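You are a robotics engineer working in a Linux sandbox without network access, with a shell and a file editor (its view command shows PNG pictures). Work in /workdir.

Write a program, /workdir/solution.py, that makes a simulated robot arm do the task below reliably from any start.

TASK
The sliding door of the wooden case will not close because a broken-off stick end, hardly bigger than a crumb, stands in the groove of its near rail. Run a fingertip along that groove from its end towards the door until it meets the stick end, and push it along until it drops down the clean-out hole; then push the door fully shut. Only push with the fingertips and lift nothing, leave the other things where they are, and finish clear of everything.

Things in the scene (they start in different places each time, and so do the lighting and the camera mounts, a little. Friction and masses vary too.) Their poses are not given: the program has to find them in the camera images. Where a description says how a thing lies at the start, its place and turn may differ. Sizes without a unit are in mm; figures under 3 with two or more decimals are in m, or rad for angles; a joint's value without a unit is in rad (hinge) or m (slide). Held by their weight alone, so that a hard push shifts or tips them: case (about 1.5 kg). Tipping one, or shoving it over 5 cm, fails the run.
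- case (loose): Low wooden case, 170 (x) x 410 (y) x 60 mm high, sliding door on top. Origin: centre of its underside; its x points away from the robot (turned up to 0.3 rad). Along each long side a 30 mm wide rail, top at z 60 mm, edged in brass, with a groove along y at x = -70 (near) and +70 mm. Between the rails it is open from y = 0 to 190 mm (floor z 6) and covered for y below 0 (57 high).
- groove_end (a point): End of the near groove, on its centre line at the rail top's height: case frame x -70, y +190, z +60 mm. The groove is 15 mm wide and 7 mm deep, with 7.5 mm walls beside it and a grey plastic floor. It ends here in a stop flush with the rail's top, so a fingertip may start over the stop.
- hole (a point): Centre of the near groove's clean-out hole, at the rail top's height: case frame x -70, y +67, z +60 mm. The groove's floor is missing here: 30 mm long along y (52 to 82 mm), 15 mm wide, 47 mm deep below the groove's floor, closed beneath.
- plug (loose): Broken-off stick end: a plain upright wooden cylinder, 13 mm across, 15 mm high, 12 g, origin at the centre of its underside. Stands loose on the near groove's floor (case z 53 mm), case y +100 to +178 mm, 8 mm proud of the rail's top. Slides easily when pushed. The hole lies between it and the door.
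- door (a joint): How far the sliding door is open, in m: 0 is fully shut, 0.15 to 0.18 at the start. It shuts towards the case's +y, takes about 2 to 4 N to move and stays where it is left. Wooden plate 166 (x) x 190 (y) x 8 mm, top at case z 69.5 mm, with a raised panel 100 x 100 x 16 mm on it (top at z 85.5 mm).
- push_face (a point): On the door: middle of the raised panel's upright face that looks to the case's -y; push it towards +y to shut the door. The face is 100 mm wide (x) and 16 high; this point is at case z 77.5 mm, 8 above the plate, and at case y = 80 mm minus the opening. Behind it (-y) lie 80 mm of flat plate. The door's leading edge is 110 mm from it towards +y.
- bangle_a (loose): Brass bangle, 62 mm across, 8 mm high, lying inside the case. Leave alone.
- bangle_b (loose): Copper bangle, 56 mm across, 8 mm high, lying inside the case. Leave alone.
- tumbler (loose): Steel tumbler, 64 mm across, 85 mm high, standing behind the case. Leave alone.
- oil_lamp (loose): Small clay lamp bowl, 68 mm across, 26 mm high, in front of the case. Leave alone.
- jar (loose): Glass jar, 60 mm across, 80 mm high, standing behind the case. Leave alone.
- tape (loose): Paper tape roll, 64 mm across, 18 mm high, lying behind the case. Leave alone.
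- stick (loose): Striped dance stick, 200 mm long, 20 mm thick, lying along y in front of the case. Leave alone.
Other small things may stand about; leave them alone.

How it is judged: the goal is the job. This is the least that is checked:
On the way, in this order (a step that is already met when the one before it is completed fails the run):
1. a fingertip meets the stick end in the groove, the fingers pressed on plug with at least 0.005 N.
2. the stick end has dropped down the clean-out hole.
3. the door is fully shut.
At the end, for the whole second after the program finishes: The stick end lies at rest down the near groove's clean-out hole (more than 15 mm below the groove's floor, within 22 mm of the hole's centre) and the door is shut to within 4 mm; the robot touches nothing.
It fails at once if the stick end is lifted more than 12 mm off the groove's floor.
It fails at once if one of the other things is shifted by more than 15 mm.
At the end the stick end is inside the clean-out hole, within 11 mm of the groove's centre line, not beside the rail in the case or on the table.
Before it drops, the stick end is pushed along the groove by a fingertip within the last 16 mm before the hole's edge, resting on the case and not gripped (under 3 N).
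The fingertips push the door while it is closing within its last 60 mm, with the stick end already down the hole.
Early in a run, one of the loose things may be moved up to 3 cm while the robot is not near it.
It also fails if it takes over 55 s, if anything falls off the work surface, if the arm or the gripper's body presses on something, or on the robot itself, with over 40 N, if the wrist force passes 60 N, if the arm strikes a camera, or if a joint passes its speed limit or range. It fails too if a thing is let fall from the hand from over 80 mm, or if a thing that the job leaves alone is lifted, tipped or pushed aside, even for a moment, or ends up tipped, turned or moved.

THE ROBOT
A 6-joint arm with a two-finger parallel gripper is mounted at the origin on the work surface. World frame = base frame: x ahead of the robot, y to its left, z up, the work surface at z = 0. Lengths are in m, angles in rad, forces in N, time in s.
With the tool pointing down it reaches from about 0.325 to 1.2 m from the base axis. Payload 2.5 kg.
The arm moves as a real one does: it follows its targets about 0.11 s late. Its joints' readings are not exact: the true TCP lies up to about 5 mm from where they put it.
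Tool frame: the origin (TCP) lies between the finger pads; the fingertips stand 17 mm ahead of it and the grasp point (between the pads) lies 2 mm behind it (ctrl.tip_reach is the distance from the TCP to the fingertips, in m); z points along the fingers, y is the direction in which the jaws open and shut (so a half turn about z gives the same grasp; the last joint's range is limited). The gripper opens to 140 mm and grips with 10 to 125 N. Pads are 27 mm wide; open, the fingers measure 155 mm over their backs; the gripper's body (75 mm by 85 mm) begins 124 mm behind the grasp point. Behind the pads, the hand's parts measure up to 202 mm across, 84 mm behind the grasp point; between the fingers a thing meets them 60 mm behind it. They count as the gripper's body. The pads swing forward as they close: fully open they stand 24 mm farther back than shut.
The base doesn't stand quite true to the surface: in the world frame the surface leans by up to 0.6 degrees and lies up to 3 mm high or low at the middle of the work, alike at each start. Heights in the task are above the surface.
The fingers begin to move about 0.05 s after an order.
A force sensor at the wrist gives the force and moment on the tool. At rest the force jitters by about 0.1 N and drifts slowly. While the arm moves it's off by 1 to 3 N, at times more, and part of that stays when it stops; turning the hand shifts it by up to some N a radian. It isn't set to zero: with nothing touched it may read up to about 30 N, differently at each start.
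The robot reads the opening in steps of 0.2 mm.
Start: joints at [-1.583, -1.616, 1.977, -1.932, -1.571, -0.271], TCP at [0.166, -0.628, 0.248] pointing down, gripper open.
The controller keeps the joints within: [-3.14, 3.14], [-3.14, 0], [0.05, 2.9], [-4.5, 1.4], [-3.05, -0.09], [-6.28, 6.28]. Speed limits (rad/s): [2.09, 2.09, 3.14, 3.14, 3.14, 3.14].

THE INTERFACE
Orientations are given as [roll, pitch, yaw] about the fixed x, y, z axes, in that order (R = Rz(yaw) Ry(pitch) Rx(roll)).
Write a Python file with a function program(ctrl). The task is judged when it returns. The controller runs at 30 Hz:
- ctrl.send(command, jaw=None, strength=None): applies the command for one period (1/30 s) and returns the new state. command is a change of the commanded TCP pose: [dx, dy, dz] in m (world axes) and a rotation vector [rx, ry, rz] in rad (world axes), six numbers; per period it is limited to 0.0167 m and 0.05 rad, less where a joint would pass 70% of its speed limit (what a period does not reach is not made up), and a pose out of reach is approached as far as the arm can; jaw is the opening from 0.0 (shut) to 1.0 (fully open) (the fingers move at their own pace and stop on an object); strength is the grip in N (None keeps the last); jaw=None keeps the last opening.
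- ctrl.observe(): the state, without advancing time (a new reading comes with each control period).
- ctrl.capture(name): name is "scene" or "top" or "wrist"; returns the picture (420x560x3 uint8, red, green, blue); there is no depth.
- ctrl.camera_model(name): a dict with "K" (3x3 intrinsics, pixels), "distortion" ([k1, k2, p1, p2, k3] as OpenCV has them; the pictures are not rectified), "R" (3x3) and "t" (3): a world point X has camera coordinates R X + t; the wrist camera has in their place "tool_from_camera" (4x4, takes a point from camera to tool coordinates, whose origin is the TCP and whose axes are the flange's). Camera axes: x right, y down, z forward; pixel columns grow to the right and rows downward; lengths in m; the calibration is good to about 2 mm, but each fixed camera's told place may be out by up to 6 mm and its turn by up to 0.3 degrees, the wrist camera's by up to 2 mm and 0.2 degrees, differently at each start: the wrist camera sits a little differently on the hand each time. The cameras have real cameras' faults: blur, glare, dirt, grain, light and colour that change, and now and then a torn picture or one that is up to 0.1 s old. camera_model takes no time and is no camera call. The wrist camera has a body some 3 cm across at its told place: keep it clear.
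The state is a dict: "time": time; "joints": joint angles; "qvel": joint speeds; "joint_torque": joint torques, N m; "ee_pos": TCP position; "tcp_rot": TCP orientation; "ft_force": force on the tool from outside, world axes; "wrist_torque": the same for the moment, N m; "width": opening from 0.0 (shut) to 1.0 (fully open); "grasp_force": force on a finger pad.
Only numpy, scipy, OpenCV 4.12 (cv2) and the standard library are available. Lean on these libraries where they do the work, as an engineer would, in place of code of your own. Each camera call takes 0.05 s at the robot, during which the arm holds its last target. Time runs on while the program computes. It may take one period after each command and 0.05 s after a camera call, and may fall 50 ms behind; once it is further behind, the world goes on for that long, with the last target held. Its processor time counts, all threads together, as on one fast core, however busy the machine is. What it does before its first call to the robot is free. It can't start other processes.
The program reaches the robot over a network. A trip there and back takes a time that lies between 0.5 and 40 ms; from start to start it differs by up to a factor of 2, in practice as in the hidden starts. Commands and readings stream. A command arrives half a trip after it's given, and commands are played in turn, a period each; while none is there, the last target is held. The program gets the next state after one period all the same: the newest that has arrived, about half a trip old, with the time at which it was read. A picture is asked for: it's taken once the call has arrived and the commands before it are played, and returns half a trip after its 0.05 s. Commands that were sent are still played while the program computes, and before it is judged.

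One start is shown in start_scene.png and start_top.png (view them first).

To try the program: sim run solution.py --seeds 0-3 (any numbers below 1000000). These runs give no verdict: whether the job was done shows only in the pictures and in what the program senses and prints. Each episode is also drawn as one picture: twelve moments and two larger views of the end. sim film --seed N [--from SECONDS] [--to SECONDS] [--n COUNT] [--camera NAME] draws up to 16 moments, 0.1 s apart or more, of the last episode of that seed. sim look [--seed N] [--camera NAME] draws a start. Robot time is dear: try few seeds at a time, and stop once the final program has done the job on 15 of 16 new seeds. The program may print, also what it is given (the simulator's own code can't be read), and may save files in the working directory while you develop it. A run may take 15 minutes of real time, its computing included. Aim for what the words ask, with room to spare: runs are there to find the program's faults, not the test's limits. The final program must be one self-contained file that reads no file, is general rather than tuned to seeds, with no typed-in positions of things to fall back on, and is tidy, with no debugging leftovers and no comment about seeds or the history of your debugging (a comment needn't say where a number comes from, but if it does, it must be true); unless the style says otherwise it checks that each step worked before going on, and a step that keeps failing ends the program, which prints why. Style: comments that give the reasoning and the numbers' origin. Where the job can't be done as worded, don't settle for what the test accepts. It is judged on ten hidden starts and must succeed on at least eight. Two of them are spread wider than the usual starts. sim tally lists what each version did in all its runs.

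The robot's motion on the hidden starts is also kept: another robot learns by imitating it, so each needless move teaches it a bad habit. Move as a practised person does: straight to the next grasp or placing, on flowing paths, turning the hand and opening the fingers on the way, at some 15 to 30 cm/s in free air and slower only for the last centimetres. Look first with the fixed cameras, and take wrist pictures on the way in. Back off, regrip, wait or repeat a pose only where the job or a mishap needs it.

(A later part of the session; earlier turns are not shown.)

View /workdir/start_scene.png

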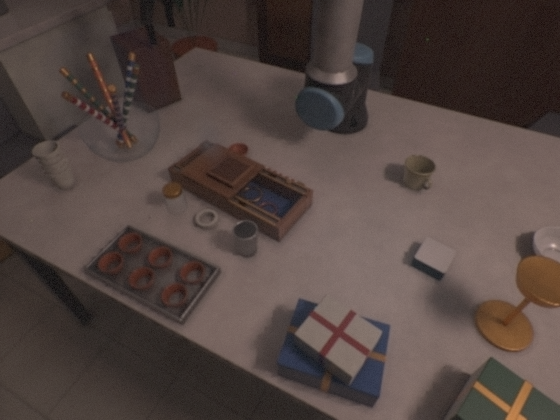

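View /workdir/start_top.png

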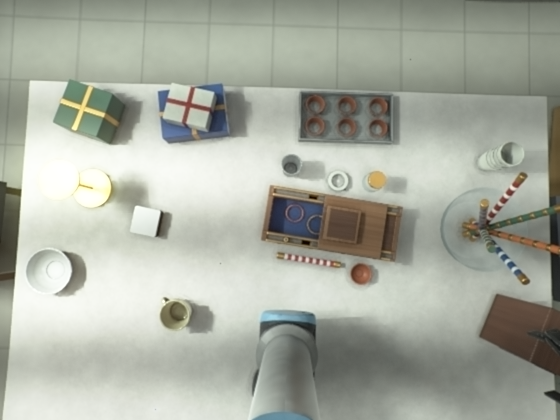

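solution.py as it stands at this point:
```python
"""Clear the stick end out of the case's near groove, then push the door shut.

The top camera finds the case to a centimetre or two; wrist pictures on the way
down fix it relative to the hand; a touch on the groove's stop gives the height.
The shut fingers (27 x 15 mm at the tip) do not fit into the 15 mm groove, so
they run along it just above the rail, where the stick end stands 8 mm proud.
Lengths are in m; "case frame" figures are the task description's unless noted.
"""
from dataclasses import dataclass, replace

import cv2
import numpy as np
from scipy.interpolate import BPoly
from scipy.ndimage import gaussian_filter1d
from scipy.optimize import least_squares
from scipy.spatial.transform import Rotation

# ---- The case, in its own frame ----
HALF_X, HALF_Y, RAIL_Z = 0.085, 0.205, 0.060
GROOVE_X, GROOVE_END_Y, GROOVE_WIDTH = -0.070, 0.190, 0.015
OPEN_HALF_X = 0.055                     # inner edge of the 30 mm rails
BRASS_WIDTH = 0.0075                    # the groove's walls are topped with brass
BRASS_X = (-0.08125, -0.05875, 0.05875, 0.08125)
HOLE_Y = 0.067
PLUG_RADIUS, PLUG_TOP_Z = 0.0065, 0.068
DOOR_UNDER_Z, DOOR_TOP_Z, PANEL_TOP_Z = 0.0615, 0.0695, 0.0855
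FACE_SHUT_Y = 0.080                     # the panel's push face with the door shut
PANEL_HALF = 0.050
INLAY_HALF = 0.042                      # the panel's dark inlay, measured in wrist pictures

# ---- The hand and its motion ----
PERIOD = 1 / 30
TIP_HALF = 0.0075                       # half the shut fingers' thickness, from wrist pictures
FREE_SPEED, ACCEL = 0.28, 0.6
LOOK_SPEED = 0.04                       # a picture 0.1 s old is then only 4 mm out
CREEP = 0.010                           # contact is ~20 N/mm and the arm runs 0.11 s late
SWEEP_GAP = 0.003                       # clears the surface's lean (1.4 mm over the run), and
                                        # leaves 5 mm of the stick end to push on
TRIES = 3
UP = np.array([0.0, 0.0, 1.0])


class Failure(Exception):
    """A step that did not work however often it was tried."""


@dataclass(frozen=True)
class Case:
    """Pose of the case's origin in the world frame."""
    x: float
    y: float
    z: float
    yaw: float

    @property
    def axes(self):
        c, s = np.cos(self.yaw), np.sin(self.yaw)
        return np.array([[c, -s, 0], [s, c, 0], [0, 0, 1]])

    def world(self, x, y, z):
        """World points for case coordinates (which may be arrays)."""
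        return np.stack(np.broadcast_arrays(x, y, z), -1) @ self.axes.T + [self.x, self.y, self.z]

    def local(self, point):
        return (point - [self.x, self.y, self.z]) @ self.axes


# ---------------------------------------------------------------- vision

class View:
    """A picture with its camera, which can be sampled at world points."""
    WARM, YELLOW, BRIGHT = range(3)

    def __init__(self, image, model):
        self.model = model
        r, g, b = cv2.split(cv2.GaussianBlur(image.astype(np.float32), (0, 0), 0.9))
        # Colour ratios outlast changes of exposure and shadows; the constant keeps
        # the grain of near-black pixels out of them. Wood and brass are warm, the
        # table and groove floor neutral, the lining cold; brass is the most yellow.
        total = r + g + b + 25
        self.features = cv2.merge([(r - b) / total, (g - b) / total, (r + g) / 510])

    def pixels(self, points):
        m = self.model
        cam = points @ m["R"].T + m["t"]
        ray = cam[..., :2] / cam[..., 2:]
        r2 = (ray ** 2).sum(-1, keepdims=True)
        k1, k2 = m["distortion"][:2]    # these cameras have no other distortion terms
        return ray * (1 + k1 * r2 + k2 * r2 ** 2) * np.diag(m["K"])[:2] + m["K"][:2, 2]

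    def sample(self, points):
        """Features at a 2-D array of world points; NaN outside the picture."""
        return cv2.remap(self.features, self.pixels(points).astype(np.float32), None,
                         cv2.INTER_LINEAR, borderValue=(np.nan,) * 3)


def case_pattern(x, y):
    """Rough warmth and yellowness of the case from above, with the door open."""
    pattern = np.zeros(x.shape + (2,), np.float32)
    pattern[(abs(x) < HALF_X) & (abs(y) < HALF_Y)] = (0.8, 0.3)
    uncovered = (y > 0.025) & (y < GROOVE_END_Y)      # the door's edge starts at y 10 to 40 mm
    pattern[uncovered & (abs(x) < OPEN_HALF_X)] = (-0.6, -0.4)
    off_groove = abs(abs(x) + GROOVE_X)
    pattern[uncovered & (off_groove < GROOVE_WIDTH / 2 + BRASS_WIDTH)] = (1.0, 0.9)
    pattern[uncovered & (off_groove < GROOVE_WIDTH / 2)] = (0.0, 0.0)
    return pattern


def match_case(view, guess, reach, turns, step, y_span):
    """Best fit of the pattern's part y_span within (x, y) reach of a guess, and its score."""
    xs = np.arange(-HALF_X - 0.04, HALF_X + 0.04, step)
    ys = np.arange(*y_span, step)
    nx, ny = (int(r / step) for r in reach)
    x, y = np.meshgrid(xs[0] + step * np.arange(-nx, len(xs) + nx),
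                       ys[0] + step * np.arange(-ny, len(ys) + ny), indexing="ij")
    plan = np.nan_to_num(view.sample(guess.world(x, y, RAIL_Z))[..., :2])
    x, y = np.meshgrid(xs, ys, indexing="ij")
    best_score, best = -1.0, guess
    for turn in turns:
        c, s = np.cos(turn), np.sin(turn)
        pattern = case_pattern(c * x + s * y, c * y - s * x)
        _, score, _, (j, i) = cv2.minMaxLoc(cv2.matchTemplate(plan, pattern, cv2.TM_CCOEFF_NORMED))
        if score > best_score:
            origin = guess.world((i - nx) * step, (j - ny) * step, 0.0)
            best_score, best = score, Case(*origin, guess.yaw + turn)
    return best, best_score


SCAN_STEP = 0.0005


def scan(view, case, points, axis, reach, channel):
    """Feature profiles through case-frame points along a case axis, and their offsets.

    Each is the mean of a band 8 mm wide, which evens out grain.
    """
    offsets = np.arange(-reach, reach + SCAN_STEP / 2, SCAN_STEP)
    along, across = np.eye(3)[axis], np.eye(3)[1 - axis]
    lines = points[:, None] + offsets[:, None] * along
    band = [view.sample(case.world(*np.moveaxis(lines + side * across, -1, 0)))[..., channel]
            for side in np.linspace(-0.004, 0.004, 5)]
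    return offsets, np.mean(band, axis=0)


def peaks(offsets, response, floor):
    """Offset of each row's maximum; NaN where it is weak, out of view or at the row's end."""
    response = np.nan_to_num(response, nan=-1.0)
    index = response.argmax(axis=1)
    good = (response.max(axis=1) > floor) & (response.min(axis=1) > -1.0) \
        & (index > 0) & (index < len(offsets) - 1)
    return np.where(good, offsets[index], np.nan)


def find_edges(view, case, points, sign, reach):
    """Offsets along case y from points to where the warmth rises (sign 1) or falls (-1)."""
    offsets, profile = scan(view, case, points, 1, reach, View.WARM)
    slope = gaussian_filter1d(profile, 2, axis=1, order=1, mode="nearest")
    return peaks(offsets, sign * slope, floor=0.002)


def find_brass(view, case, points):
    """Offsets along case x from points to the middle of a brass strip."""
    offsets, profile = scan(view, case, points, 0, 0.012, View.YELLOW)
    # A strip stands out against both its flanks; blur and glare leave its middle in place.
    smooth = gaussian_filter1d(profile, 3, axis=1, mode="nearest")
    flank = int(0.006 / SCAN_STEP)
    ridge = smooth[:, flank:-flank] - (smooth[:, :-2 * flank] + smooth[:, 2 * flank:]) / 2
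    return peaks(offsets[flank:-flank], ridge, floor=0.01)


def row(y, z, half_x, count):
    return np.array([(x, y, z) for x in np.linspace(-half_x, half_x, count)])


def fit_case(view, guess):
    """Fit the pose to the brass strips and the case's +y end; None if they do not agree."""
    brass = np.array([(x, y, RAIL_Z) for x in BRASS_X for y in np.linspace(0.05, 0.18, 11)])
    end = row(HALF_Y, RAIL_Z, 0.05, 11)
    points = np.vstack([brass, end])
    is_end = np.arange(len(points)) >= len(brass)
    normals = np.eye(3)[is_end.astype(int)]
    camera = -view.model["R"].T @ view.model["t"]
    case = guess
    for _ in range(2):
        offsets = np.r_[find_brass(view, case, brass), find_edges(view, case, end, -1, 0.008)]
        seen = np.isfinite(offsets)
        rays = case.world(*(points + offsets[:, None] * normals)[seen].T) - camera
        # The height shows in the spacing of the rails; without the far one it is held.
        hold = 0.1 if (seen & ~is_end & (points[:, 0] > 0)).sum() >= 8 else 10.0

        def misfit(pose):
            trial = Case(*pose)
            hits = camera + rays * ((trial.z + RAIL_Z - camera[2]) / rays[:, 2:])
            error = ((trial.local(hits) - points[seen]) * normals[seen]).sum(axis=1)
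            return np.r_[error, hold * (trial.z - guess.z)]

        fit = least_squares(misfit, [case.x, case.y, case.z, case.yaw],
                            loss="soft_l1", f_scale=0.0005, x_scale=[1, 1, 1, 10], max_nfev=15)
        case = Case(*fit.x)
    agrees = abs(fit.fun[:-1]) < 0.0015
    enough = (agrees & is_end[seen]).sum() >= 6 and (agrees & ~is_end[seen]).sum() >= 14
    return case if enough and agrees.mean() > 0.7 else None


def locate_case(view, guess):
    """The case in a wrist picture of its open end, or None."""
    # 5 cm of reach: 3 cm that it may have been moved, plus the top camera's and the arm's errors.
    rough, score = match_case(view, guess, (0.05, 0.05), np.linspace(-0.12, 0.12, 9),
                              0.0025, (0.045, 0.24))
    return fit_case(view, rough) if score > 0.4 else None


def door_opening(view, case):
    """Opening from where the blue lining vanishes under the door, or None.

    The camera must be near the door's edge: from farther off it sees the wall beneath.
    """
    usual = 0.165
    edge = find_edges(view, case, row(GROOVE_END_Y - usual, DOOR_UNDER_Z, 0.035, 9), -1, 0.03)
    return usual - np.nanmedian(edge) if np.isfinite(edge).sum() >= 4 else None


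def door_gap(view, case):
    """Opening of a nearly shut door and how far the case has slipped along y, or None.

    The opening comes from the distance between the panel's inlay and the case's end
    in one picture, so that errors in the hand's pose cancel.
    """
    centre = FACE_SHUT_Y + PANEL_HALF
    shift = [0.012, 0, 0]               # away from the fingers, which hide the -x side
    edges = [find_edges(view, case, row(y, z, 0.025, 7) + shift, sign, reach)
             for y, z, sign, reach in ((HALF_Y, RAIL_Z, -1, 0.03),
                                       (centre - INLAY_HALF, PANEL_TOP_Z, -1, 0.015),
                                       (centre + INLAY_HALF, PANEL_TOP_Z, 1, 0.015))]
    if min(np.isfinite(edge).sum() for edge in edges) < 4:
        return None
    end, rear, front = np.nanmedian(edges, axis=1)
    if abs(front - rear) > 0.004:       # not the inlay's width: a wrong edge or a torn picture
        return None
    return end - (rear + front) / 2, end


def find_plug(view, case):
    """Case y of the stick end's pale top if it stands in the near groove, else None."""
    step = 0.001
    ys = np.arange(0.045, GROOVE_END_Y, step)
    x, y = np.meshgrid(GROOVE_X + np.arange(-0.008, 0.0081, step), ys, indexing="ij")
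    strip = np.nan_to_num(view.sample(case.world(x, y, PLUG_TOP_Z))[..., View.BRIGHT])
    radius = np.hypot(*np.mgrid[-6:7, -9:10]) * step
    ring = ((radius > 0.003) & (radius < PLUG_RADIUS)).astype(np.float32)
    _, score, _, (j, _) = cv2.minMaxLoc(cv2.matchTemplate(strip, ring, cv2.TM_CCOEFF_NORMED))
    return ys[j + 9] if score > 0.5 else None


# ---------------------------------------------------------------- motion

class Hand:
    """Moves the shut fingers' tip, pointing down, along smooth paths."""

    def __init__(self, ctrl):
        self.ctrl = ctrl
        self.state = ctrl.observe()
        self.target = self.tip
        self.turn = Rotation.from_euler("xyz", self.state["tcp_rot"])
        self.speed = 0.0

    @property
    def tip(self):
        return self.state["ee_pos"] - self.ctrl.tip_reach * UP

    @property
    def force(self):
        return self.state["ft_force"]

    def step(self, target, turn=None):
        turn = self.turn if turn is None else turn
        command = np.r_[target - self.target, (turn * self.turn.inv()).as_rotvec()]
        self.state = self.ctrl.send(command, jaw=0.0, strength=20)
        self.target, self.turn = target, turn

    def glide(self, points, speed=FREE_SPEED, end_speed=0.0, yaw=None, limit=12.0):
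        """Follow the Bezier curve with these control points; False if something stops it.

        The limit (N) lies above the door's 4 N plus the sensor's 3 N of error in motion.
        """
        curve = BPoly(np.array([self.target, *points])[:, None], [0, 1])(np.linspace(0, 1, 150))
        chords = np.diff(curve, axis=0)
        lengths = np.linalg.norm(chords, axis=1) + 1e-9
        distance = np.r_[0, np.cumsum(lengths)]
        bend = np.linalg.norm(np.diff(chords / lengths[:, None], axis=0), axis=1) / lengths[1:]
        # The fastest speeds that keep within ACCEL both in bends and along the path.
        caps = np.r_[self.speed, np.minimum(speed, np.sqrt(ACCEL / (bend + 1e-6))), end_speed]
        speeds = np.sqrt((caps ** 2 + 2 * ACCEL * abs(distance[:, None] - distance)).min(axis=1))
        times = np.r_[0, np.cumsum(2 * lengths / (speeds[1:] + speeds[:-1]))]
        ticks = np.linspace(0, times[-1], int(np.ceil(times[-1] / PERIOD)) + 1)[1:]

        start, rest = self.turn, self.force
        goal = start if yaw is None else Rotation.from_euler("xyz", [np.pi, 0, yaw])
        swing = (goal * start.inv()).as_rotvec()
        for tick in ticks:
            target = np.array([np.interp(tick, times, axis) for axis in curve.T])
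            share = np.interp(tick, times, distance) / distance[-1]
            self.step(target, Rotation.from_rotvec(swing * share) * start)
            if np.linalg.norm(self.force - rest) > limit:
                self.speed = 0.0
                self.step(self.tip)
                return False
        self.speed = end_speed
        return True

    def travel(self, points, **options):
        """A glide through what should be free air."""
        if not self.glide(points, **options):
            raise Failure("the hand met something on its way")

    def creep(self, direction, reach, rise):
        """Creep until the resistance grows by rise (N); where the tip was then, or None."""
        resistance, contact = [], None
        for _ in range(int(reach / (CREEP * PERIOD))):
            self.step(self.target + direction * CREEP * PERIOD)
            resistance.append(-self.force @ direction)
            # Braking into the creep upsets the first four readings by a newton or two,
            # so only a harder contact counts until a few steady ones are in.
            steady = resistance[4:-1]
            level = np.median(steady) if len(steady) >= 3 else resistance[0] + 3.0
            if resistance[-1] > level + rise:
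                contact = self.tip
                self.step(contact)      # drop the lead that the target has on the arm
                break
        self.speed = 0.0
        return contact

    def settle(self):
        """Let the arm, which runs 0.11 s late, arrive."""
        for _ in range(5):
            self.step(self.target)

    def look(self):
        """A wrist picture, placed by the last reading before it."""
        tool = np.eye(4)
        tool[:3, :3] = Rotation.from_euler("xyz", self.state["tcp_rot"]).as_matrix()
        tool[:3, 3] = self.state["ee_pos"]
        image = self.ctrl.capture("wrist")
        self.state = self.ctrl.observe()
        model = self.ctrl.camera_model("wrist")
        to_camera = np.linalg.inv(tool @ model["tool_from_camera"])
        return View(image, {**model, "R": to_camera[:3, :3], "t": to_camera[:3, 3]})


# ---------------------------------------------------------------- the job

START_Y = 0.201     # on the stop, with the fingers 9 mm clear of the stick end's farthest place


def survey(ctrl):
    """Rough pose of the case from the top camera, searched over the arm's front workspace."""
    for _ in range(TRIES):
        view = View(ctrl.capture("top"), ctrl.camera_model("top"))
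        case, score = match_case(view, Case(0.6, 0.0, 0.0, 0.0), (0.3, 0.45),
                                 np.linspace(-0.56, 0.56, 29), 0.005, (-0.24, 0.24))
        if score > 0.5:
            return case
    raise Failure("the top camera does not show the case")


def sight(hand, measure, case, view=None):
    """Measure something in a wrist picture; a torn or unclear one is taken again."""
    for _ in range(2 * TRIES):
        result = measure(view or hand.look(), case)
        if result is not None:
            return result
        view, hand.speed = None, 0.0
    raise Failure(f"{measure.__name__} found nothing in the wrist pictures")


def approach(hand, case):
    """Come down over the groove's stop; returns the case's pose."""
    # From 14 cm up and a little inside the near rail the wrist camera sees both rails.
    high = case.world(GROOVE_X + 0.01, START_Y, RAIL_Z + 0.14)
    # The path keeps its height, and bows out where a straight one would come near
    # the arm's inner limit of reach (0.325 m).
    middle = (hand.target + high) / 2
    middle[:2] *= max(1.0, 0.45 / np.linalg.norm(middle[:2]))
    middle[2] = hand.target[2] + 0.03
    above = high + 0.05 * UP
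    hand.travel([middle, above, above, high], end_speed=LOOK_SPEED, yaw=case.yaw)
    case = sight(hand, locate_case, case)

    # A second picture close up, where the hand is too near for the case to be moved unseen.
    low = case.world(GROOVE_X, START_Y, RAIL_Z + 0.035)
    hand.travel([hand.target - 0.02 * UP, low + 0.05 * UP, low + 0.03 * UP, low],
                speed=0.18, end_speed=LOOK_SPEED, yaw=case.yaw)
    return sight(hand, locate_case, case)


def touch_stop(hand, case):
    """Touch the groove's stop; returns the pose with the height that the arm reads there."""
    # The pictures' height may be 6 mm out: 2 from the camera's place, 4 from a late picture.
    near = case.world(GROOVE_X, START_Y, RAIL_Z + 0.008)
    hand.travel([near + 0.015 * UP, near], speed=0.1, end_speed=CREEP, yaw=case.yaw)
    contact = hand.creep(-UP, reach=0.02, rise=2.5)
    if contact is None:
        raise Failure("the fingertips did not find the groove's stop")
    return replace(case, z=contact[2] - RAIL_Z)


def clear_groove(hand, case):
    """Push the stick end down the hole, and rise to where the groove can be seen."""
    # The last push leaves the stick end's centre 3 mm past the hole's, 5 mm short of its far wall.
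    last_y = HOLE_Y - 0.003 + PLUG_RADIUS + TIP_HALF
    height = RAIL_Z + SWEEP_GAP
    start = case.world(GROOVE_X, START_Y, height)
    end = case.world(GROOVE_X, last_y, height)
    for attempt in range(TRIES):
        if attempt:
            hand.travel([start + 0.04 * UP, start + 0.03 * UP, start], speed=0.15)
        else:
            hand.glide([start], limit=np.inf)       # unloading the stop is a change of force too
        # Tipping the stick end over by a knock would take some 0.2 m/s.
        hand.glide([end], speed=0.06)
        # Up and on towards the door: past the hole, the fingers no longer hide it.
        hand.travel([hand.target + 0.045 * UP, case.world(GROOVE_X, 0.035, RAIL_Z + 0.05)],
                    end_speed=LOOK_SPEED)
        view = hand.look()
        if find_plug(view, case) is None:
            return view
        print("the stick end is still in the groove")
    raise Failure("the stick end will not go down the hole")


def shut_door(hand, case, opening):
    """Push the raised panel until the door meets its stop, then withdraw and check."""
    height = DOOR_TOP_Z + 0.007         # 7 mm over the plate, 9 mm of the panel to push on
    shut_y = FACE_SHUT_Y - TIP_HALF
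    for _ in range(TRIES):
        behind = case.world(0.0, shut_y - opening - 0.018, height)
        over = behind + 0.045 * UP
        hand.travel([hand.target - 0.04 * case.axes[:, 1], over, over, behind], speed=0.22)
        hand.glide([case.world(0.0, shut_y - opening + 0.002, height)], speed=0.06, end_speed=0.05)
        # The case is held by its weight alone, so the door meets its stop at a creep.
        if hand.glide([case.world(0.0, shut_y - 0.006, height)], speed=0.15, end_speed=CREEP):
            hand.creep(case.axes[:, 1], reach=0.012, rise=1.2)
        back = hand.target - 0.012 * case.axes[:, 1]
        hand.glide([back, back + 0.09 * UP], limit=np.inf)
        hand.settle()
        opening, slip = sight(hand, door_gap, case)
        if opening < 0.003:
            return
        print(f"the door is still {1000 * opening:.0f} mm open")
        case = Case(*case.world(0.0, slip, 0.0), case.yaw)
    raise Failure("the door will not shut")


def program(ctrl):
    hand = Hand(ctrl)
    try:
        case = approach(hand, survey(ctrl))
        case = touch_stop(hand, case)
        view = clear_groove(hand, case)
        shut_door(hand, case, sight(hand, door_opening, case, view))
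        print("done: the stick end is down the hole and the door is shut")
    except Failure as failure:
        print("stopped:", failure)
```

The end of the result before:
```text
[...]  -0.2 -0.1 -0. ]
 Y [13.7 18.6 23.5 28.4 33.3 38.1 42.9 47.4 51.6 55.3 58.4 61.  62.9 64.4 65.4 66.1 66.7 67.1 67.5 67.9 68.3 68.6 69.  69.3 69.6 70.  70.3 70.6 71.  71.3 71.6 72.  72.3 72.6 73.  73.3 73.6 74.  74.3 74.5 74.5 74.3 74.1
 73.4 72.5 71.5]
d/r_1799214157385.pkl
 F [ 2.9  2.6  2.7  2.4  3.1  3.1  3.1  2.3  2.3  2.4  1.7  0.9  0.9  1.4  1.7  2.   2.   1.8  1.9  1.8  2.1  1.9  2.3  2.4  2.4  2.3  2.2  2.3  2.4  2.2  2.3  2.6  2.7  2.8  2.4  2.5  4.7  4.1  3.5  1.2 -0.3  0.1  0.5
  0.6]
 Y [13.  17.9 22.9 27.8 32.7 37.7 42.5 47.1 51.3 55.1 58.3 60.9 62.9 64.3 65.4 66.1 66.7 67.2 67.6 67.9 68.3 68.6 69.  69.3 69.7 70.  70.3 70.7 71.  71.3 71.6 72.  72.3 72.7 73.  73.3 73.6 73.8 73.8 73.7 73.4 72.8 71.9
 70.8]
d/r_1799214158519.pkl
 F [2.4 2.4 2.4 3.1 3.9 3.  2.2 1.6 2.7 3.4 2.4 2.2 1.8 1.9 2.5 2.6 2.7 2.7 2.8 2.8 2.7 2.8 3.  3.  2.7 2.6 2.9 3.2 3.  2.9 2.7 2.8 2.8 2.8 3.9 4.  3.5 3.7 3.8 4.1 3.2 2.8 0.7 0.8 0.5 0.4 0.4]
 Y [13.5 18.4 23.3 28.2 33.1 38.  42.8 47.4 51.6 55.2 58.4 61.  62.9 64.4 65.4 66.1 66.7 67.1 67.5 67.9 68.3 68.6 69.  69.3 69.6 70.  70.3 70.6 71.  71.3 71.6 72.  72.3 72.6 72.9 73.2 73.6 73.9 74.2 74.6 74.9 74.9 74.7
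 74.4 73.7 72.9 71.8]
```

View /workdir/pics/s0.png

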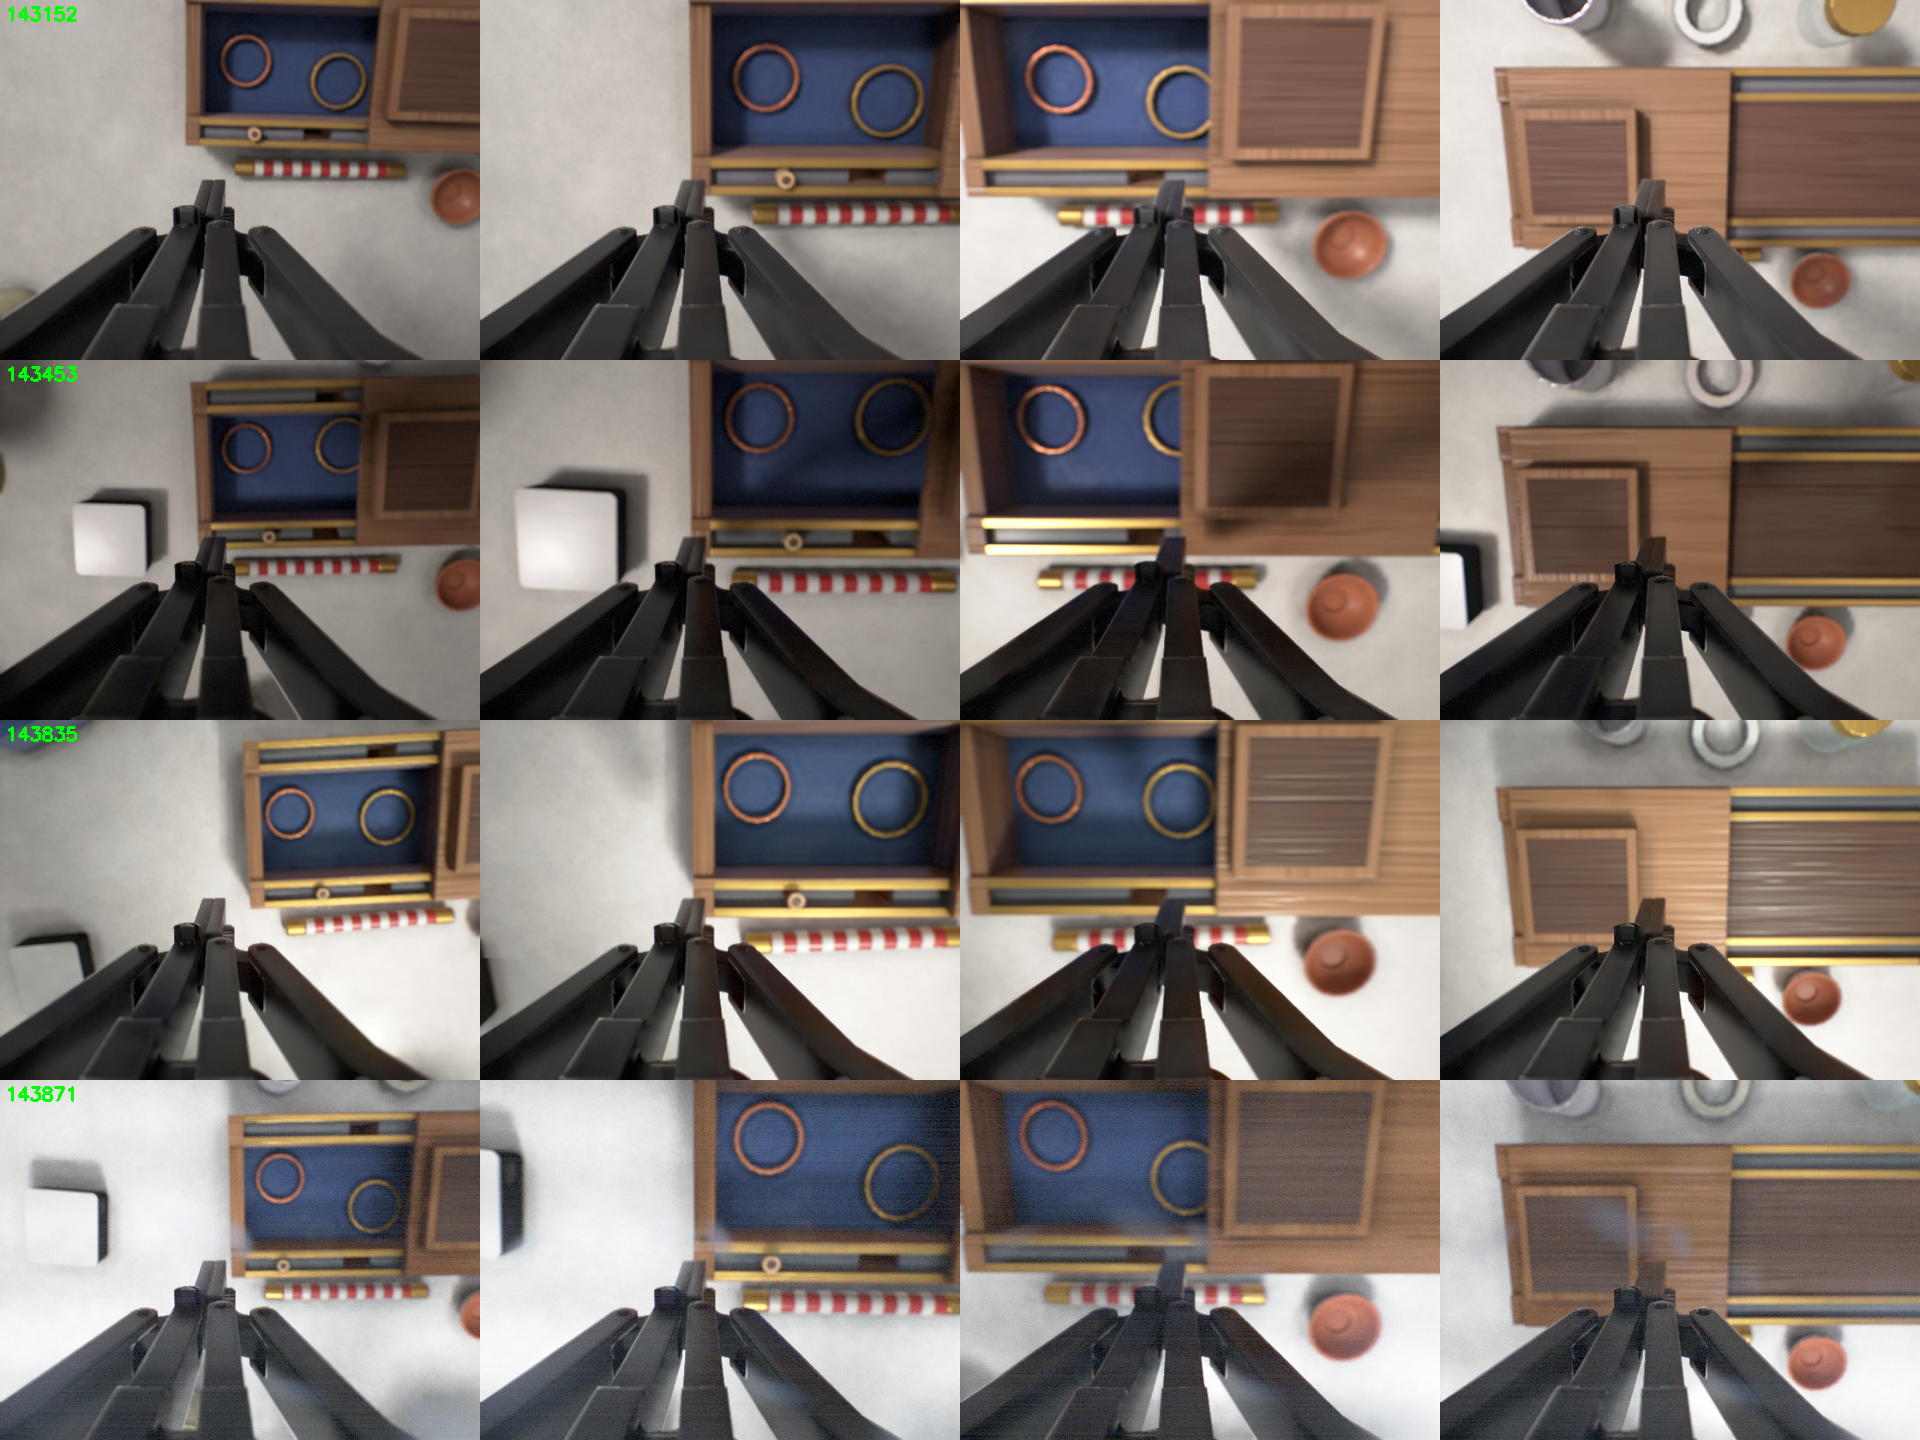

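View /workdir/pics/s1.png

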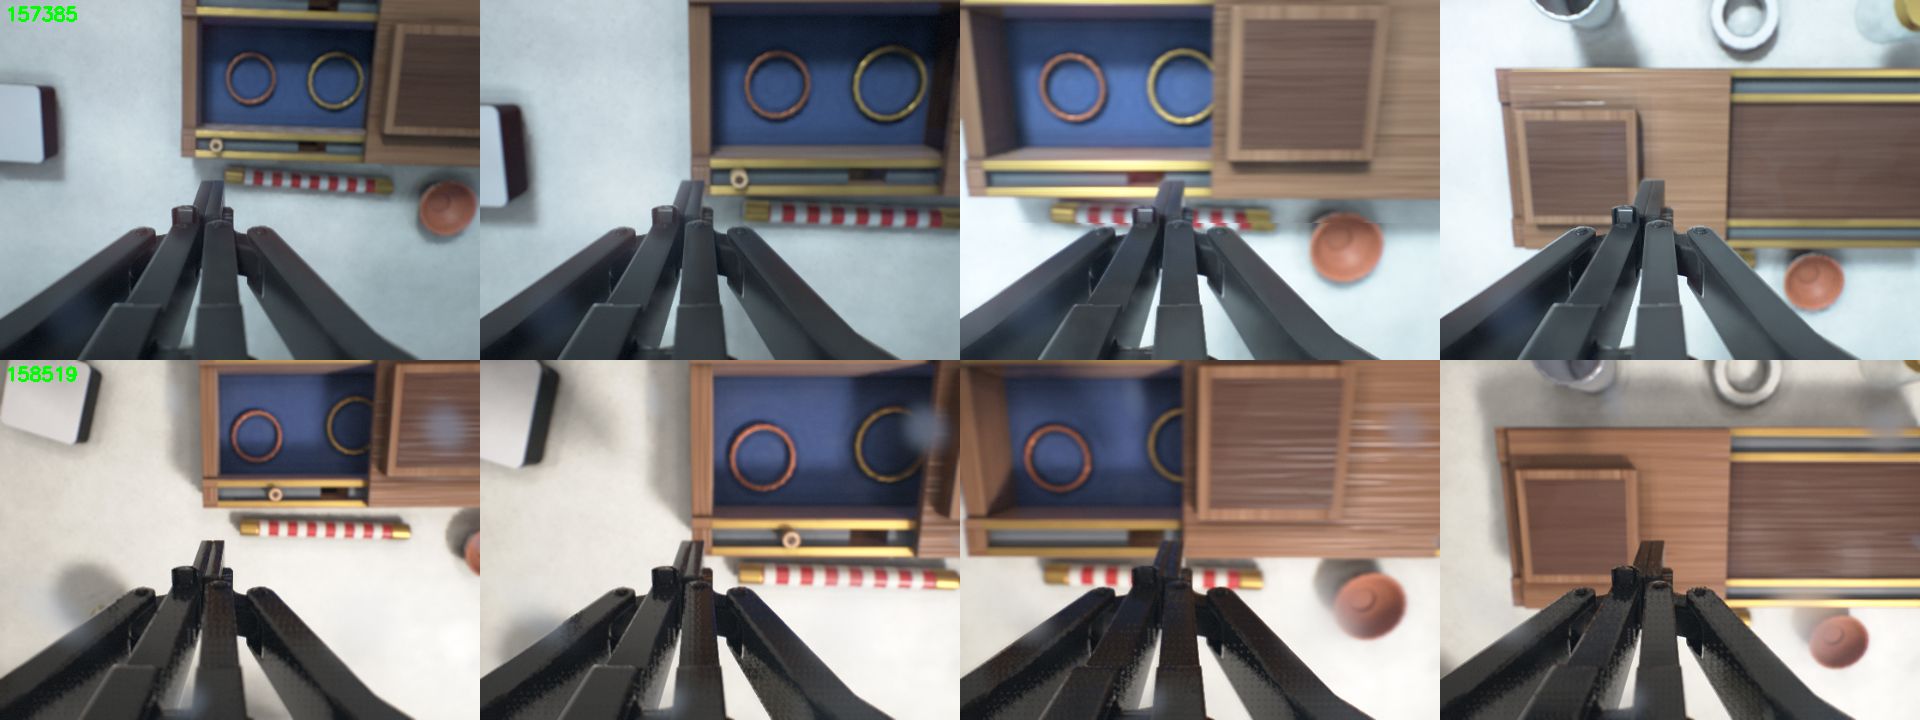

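```bash
cd /workdir; cat > off3.py <<'E'
import glob,pickle,sys,numpy as np,cv2
from solution import *
np.set_printoptions(precision=1,suppress=True,linewidth=220)
o=[]
for f in sorted(glob.glob('d/r_*')):
    L=pickle.load(open(f,'rb')); d={v[0]:v for v in L['views']}; v=d['door_gap']; V=View(v[1],v[2]); c=Case(*v[3]); r=[]
    for y,z,sg,ch in ((.205,.06,-1,0),(.172,.0855,1,0),(.088,.0855,-1,0),(.172,.0855,1,2),(.088,.0855,-1,2),(0,.0695,1,2)):
        off,p=scan(V,c,row(y,z,.025,7)+[.012,0,0],1,.015,ch); s=sg*gaussian_filter1d(p,2,axis=1,order=1,mode='nearest'); e=peaks(off,s,.002)
        r+=[np.nanmedian(e)*1e3,np.nanstd(e)*1e3]
    print(f[-10:],np.array(r[::2]),np.array(r[1::2]))
    x,y=np.meshgrid(np.arange(.03,-.01,-.0005),np.arange(.23,-.02,-.00025),indexing='ij')
    a=cv2.remap(v[1],V.pixels(c.world(x,y,.0855)).astype(np.float32),None,cv2.INTER_CUBIC)
    for Y in (.18,.172,.088,.08): a[::4,int(round((.23-Y)/.00025))]=(0,255,0)
    o.append(a)
    sc=[]
    for n in ('locate_case','find_plug'):
        v=d[n]; V=View(v[1],v[2]); c=Case(*d['find_plug'][3])
        ys=np.arange(.045,.19,.001); x,y=np.meshgrid(GROOVE_X+np.arange(-.008,.0081,.001),ys,indexing='ij')
        st=np.nan_to_num(V.sample(c.world(x,y,PLUG_TOP_Z))[...,2]); rad=np.hypot(*np.mgrid[-6:7,-9:10])*.001
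        _,s,_,(j,_)=cv2.minMaxLoc(cv2.matchTemplate(st,((rad>.003)&(rad<.0065)).astype(np.float32),cv2.TM_CCOEFF_NORMED)); sc.append((round(s,2),j+54))
    print('     plug',sc)
cv2.imwrite('pics/o.png',np.vstack(o)[...,::-1])
E
python3 off3.py; sim film --seed 3 --from 6.9 --to 8.5 --n 16 --camera wrist
```

View /workdir/pics/o.png

```text
060974.pkl [-1.5  2.   2.   2.   2.   1.5] [0.  0.  0.  0.2 0.2 0. ]
     plug [(0.83, 158), (0.22, 96)]
061147.pkl [ -1.    2.5   2.5   3.  -13.    2. ] [0.2 0.  0.  0.  5.2 0. ]
     plug [(0.8, 104), (0.13, 98)]
061504.pkl [ 0.5 10.5 -4.   4.   3.5  2.5] [0.  0.5 0.5 0.  0.2 0. ]
     plug [(0.71, 173), (0.18, 177)]
143152.pkl [-1.   3.   3.   2.5  2.   2. ] [0.  0.  0.2 0.  0.  0. ]
     plug [(0.78, 135), (0.19, 88)]
143453.pkl [-1.5  3.   3.   2.5  2.   2.5] [0.  2.8 6.  0.2 0.2 0. ]
     plug [(0.78, 131), (0.17, 173)]
143835.pkl [-3.   0.5  1.5  0.5  0.5  1.5] [0.2 0.2 0.2 0.  0.2 0.2]
     plug [(0.62, 130), (0.16, 62)]
143871.pkl [-0.5  2.5  2.5  3.5  2.   2. ] [0.2 0.4 0.3 0.2 0.2 0. ]
     plug [(0.66, 150), (0.13, 62)]
157385.pkl [ -1.5   3.5 -11.    3.  -11.5   2.5] [0.  0.9 6.3 0.  4.8 0. ]
     plug [(0.78, 170), (0.09, 63)]
158519.pkl [0.5 9.  3.  4.  4.  3. ] [0.  0.2 0.2 0.2 0.2 0. ]
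     plug [(0.75, 131), (0.14, 87)]
picture: /workdir/pics/part_0_3.png
```

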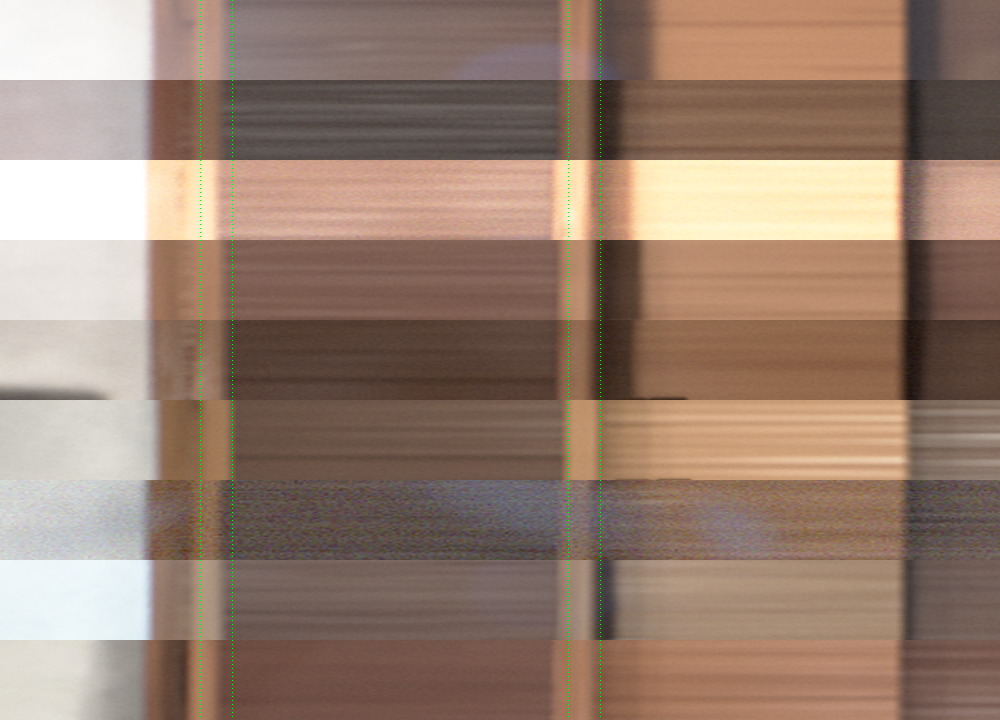

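View /workdir/pics/part_0_3.png

```bash
cd /workdir; python3 - <<'E'
s=open('solution.py').read()
def rep(a,b):
    global s
    assert s.count(a)==1,a
    s=s.replace(a,b)
def between(a,b,new):
    global s
    s=s[:s.index(a)]+new+s[s.index(b):]
rep("BRASS_X = (-0.08125, -0.05875, 0.05875, 0.08125)\n","END_WALL_Y, END_WALL_Z = 0.204, 0.057   # between the rails; estimated from wrist pictures\n")
rep("DOOR_UNDER_Z, DOOR_TOP_Z, PANEL_TOP_Z = 0.0615, 0.0695, 0.0855","DOOR_UNDER_Z, DOOR_TOP_Z = 0.0615, 0.0695\nDOOR_LENGTH = 0.190")
between("PANEL_HALF =","\n# ---- The hand","")
rep("LOOK_SPEED = 0.04                       # a picture 0.1 s old is then only 4 mm out","LOOK_SPEED = 0.04                       # pictures may be 0.1 s old: slow down for them")
between("def find_edges","def find_brass",'''def find_edges(view, case, points, reach, channel, sign):
    """Offsets along case y from points to where a feature rises (sign 1) or falls (-1)."""
    offsets, profile = scan(view, case, points, 1, reach, channel)
    slope = gaussian_filter1d(profile, 2, axis=1, order=1, mode="nearest")
    return peaks(offsets, sign * slope, floor=0.002)


def common_offset(offsets):
    """The offset that most scans of one straight edge agree on to 2 mm, or None."""
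    found = offsets[np.isfinite(offsets)]
    if len(found) and (abs(found - np.median(found)) < 0.002).sum() > len(offsets) / 2:
        return np.median(found)
    return None


''')
between("def row(","def find_plug",'''def row(y, z, x_span):
    return np.array([(x, y, z) for x in np.linspace(*x_span, 11)])


def fit_case(view, case):
    """Fit the pose to the near rail's brass and the end wall; None if they do not agree."""
    beside = (GROOVE_WIDTH + BRASS_WIDTH) / 2
    brass = np.array([(GROOVE_X + side, y, RAIL_Z) for side in (-beside, beside)
                      for y in np.linspace(0.05, 0.18, 14)])
    end = row(END_WALL_Y, END_WALL_Z, (-0.05, 0.03))
    # How far each point moves along its scan for a small step in case x, y and yaw.
    rates = np.array([(1, 0, -y) for _, y, _ in brass] + [(0, 1, x) for x, _, _ in end])
    for _ in range(2):
        offsets = np.r_[find_brass(view, case, brass),
                        find_edges(view, case, end, 0.008, View.WARM, -1)]
        seen = np.isfinite(offsets)
        if seen.sum() < 18:
            return None
        step = least_squares(lambda p: rates[seen] @ p - offsets[seen], np.zeros(3),
                             jac=lambda p: rates[seen], loss="soft_l1", f_scale=0.0005).x
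        case = Case(*case.world(step[0], step[1], 0.0), case.yaw + step[2])
    agrees = abs(rates @ step - offsets) < 0.0015
    return case if agrees[:len(brass)].sum() >= 14 and agrees[len(brass):].sum() >= 6 else None


def locate_case(view, guess):
    """The case in a wrist picture of its open end, or None."""
    # 5 cm of reach: 3 cm that it may have been moved, plus the top camera's and the arm's errors.
    rough, score = match_case(view, guess, (0.05, 0.05), np.linspace(-0.12, 0.12, 9),
                              0.0025, (0.045, 0.24))
    if score < 0.4:
        return None
    # Where glare whitens the brass, a clear match on the 2.5 mm grid is close enough.
    return fit_case(view, rough) or (rough if score > 0.55 else None)


def door_opening(view, case):
    """Opening from where the blue lining vanishes under the door, or None.

    The camera must be near the door's edge: from farther off it sees the wall beneath.
    """
    mid_range = 0.165
    edge = row(GROOVE_END_Y - mid_range, DOOR_UNDER_Z, (-0.04, 0.03))
    offset = common_offset(find_edges(view, case, edge, 0.035, View.WARM, -1))
    return None if offset is None else mid_range - offset


def door_gap(view, case):
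    """Opening of a nearly shut door and how far the case has slipped along y, or None.

    The door's pale rear edge against the dark cover and the case's end are found in
    one picture, so that errors in the hand's place cancel.
    """
    span = (-0.01, 0.045)               # the fingers hide the -x side
    end = common_offset(find_edges(view, case, row(END_WALL_Y, END_WALL_Z, span),
                                   0.03, View.WARM, -1))
    rear = common_offset(find_edges(view, case, row(GROOVE_END_Y - DOOR_LENGTH, DOOR_TOP_Z, span),
                                    0.03, View.BRIGHT, 1))
    return None if end is None or rear is None else (end - rear, end)


''')
rep('''    # From 14 cm up and a little inside the near rail the wrist camera sees both rails.
    high = case.world(GROOVE_X + 0.01, START_Y, RAIL_Z + 0.14)''','''    # From 13 cm up the near rail is in view even if the case has been moved by 3 cm.
    high = case.world(GROOVE_X, START_Y, RAIL_Z + 0.13)''')
rep("    # The pictures' height may be 6 mm out: 2 from the camera's place, 4 from a late picture.","    # The height may be 8 mm out: 5 from the joints' readings and 3 from the surface.")
rep("opening < 0.003","opening < 0.0025")
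rep("    return ys[j + 9] if score > 0.5 else None","    # The ring scored 0.6 to 0.85 on the stick end and under 0.25 on the empty groove.\n    return ys[j + 9] if score > 0.48 else None")
open('solution.py','w').write(s)
E
cat > off4.py <<'E'
import glob,pickle,sys,numpy as np,cv2
from solution import *
np.set_printoptions(precision=4,suppress=True,linewidth=220)
A=lambda c: None if c is None else np.array([c.x,c.y,c.yaw])
for f in sorted(glob.glob('d/r_*'))[-int(sys.argv[1]):]:
    L=pickle.load(open(f,'rb')); out=[f[-10:-4]]; c=None
    for n,im,m,g in L['views']:
        V=View(im,m); g=Case(*g)
        if n=='locate_case':
            g=replace(g,z=0); r,sc=match_case(V,g,(0.05, 0.05), np.linspace(-0.12, 0.12, 9),0.0025, (0.045, 0.24)); c=fit_case(V,r)
            out+=[round(sc,2),A(c),None if c is None else ((r.world(-.07,.2,0)-c.world(-.07,.2,0))[:2]*1e3).round(1)]; c=c or r
        elif n=='door_opening': out+=[np.round(door_opening(V,replace(c,z=g.z)) or -1,4)]
        elif n=='door_gap': out+=[np.array(door_gap(V,replace(c,z=g.z)))]; break
    print(*out)
E
python3 off4.py 9
```

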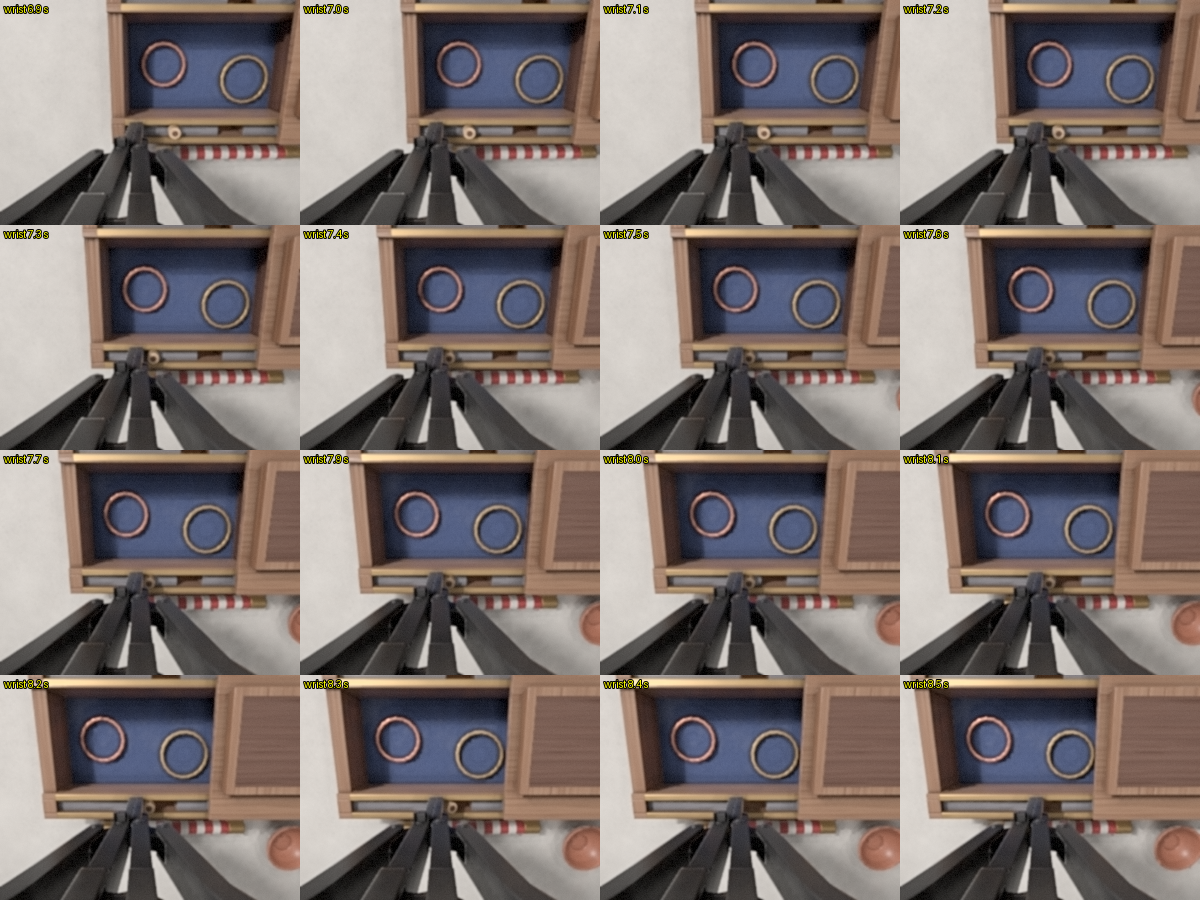

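```text
060974 0.77 [ 0.5228 -0.0296 -0.2024] [-0.8  0. ] 0.62 [ 0.5225 -0.0297 -0.2061] [ 0.1 -1.2] 0.1575 [-0.0005  0.0005]
061147 0.75 [ 0.5007  0.0083 -0.0341] [ 0.4 -0.5] 0.63 [ 0.5004  0.008  -0.0372] [ 0.8 -0.8] 0.174 [-0.0005  0.0005]
061504 0.69 [ 0.5272 -0.0411 -0.2339] [1.2 0.6] 0.53 [ 0.5282 -0.0421 -0.233 ] [ 2.5 -0.4] 0.1655 [0.0005 0.0025]
143152 0.66 [ 0.5632 -0.0915  0.0392] [ 0.9 -0.3] 0.62 [ 0.5642 -0.0911  0.0419] [1.9 1. ] 0.1705 [0.     0.0005]
143453 0.75 [ 0.5447  0.1197 -0.1034] [ 1.5 -0.2] 0.61 [ 0.5447  0.1202 -0.1051] [0.6 1.4] 0.1495 [-0.0015  0.0005]
143835 0.73 [ 0.5656 -0.0345 -0.2064] [0.4 0.7] 0.58 [ 0.5653 -0.0351 -0.2077] [ 0.5 -0.8] 0.1745 [-0.002  -0.0015]
143871 0.69 [ 0.5065  0.0414 -0.0535] [-1.5  1.2] 0.59 [ 0.5026  0.0391 -0.0589] [ 1.4 -1.5] 0.169 [0.     0.0015]
157385 0.75 [ 0.4987  0.0309 -0.135 ] [0.9 0. ] 0.7 [ 0.4998  0.0315 -0.1342] [1.9 0.4] 0.173 [-0.001  0.   ]
158519 0.66 [0.5173 0.0675 0.1422] [-0.8 -2.6] 0.64 [0.5178 0.0681 0.1448] [ 2.4 -1.5] 0.1515 [0.     0.0015]
```

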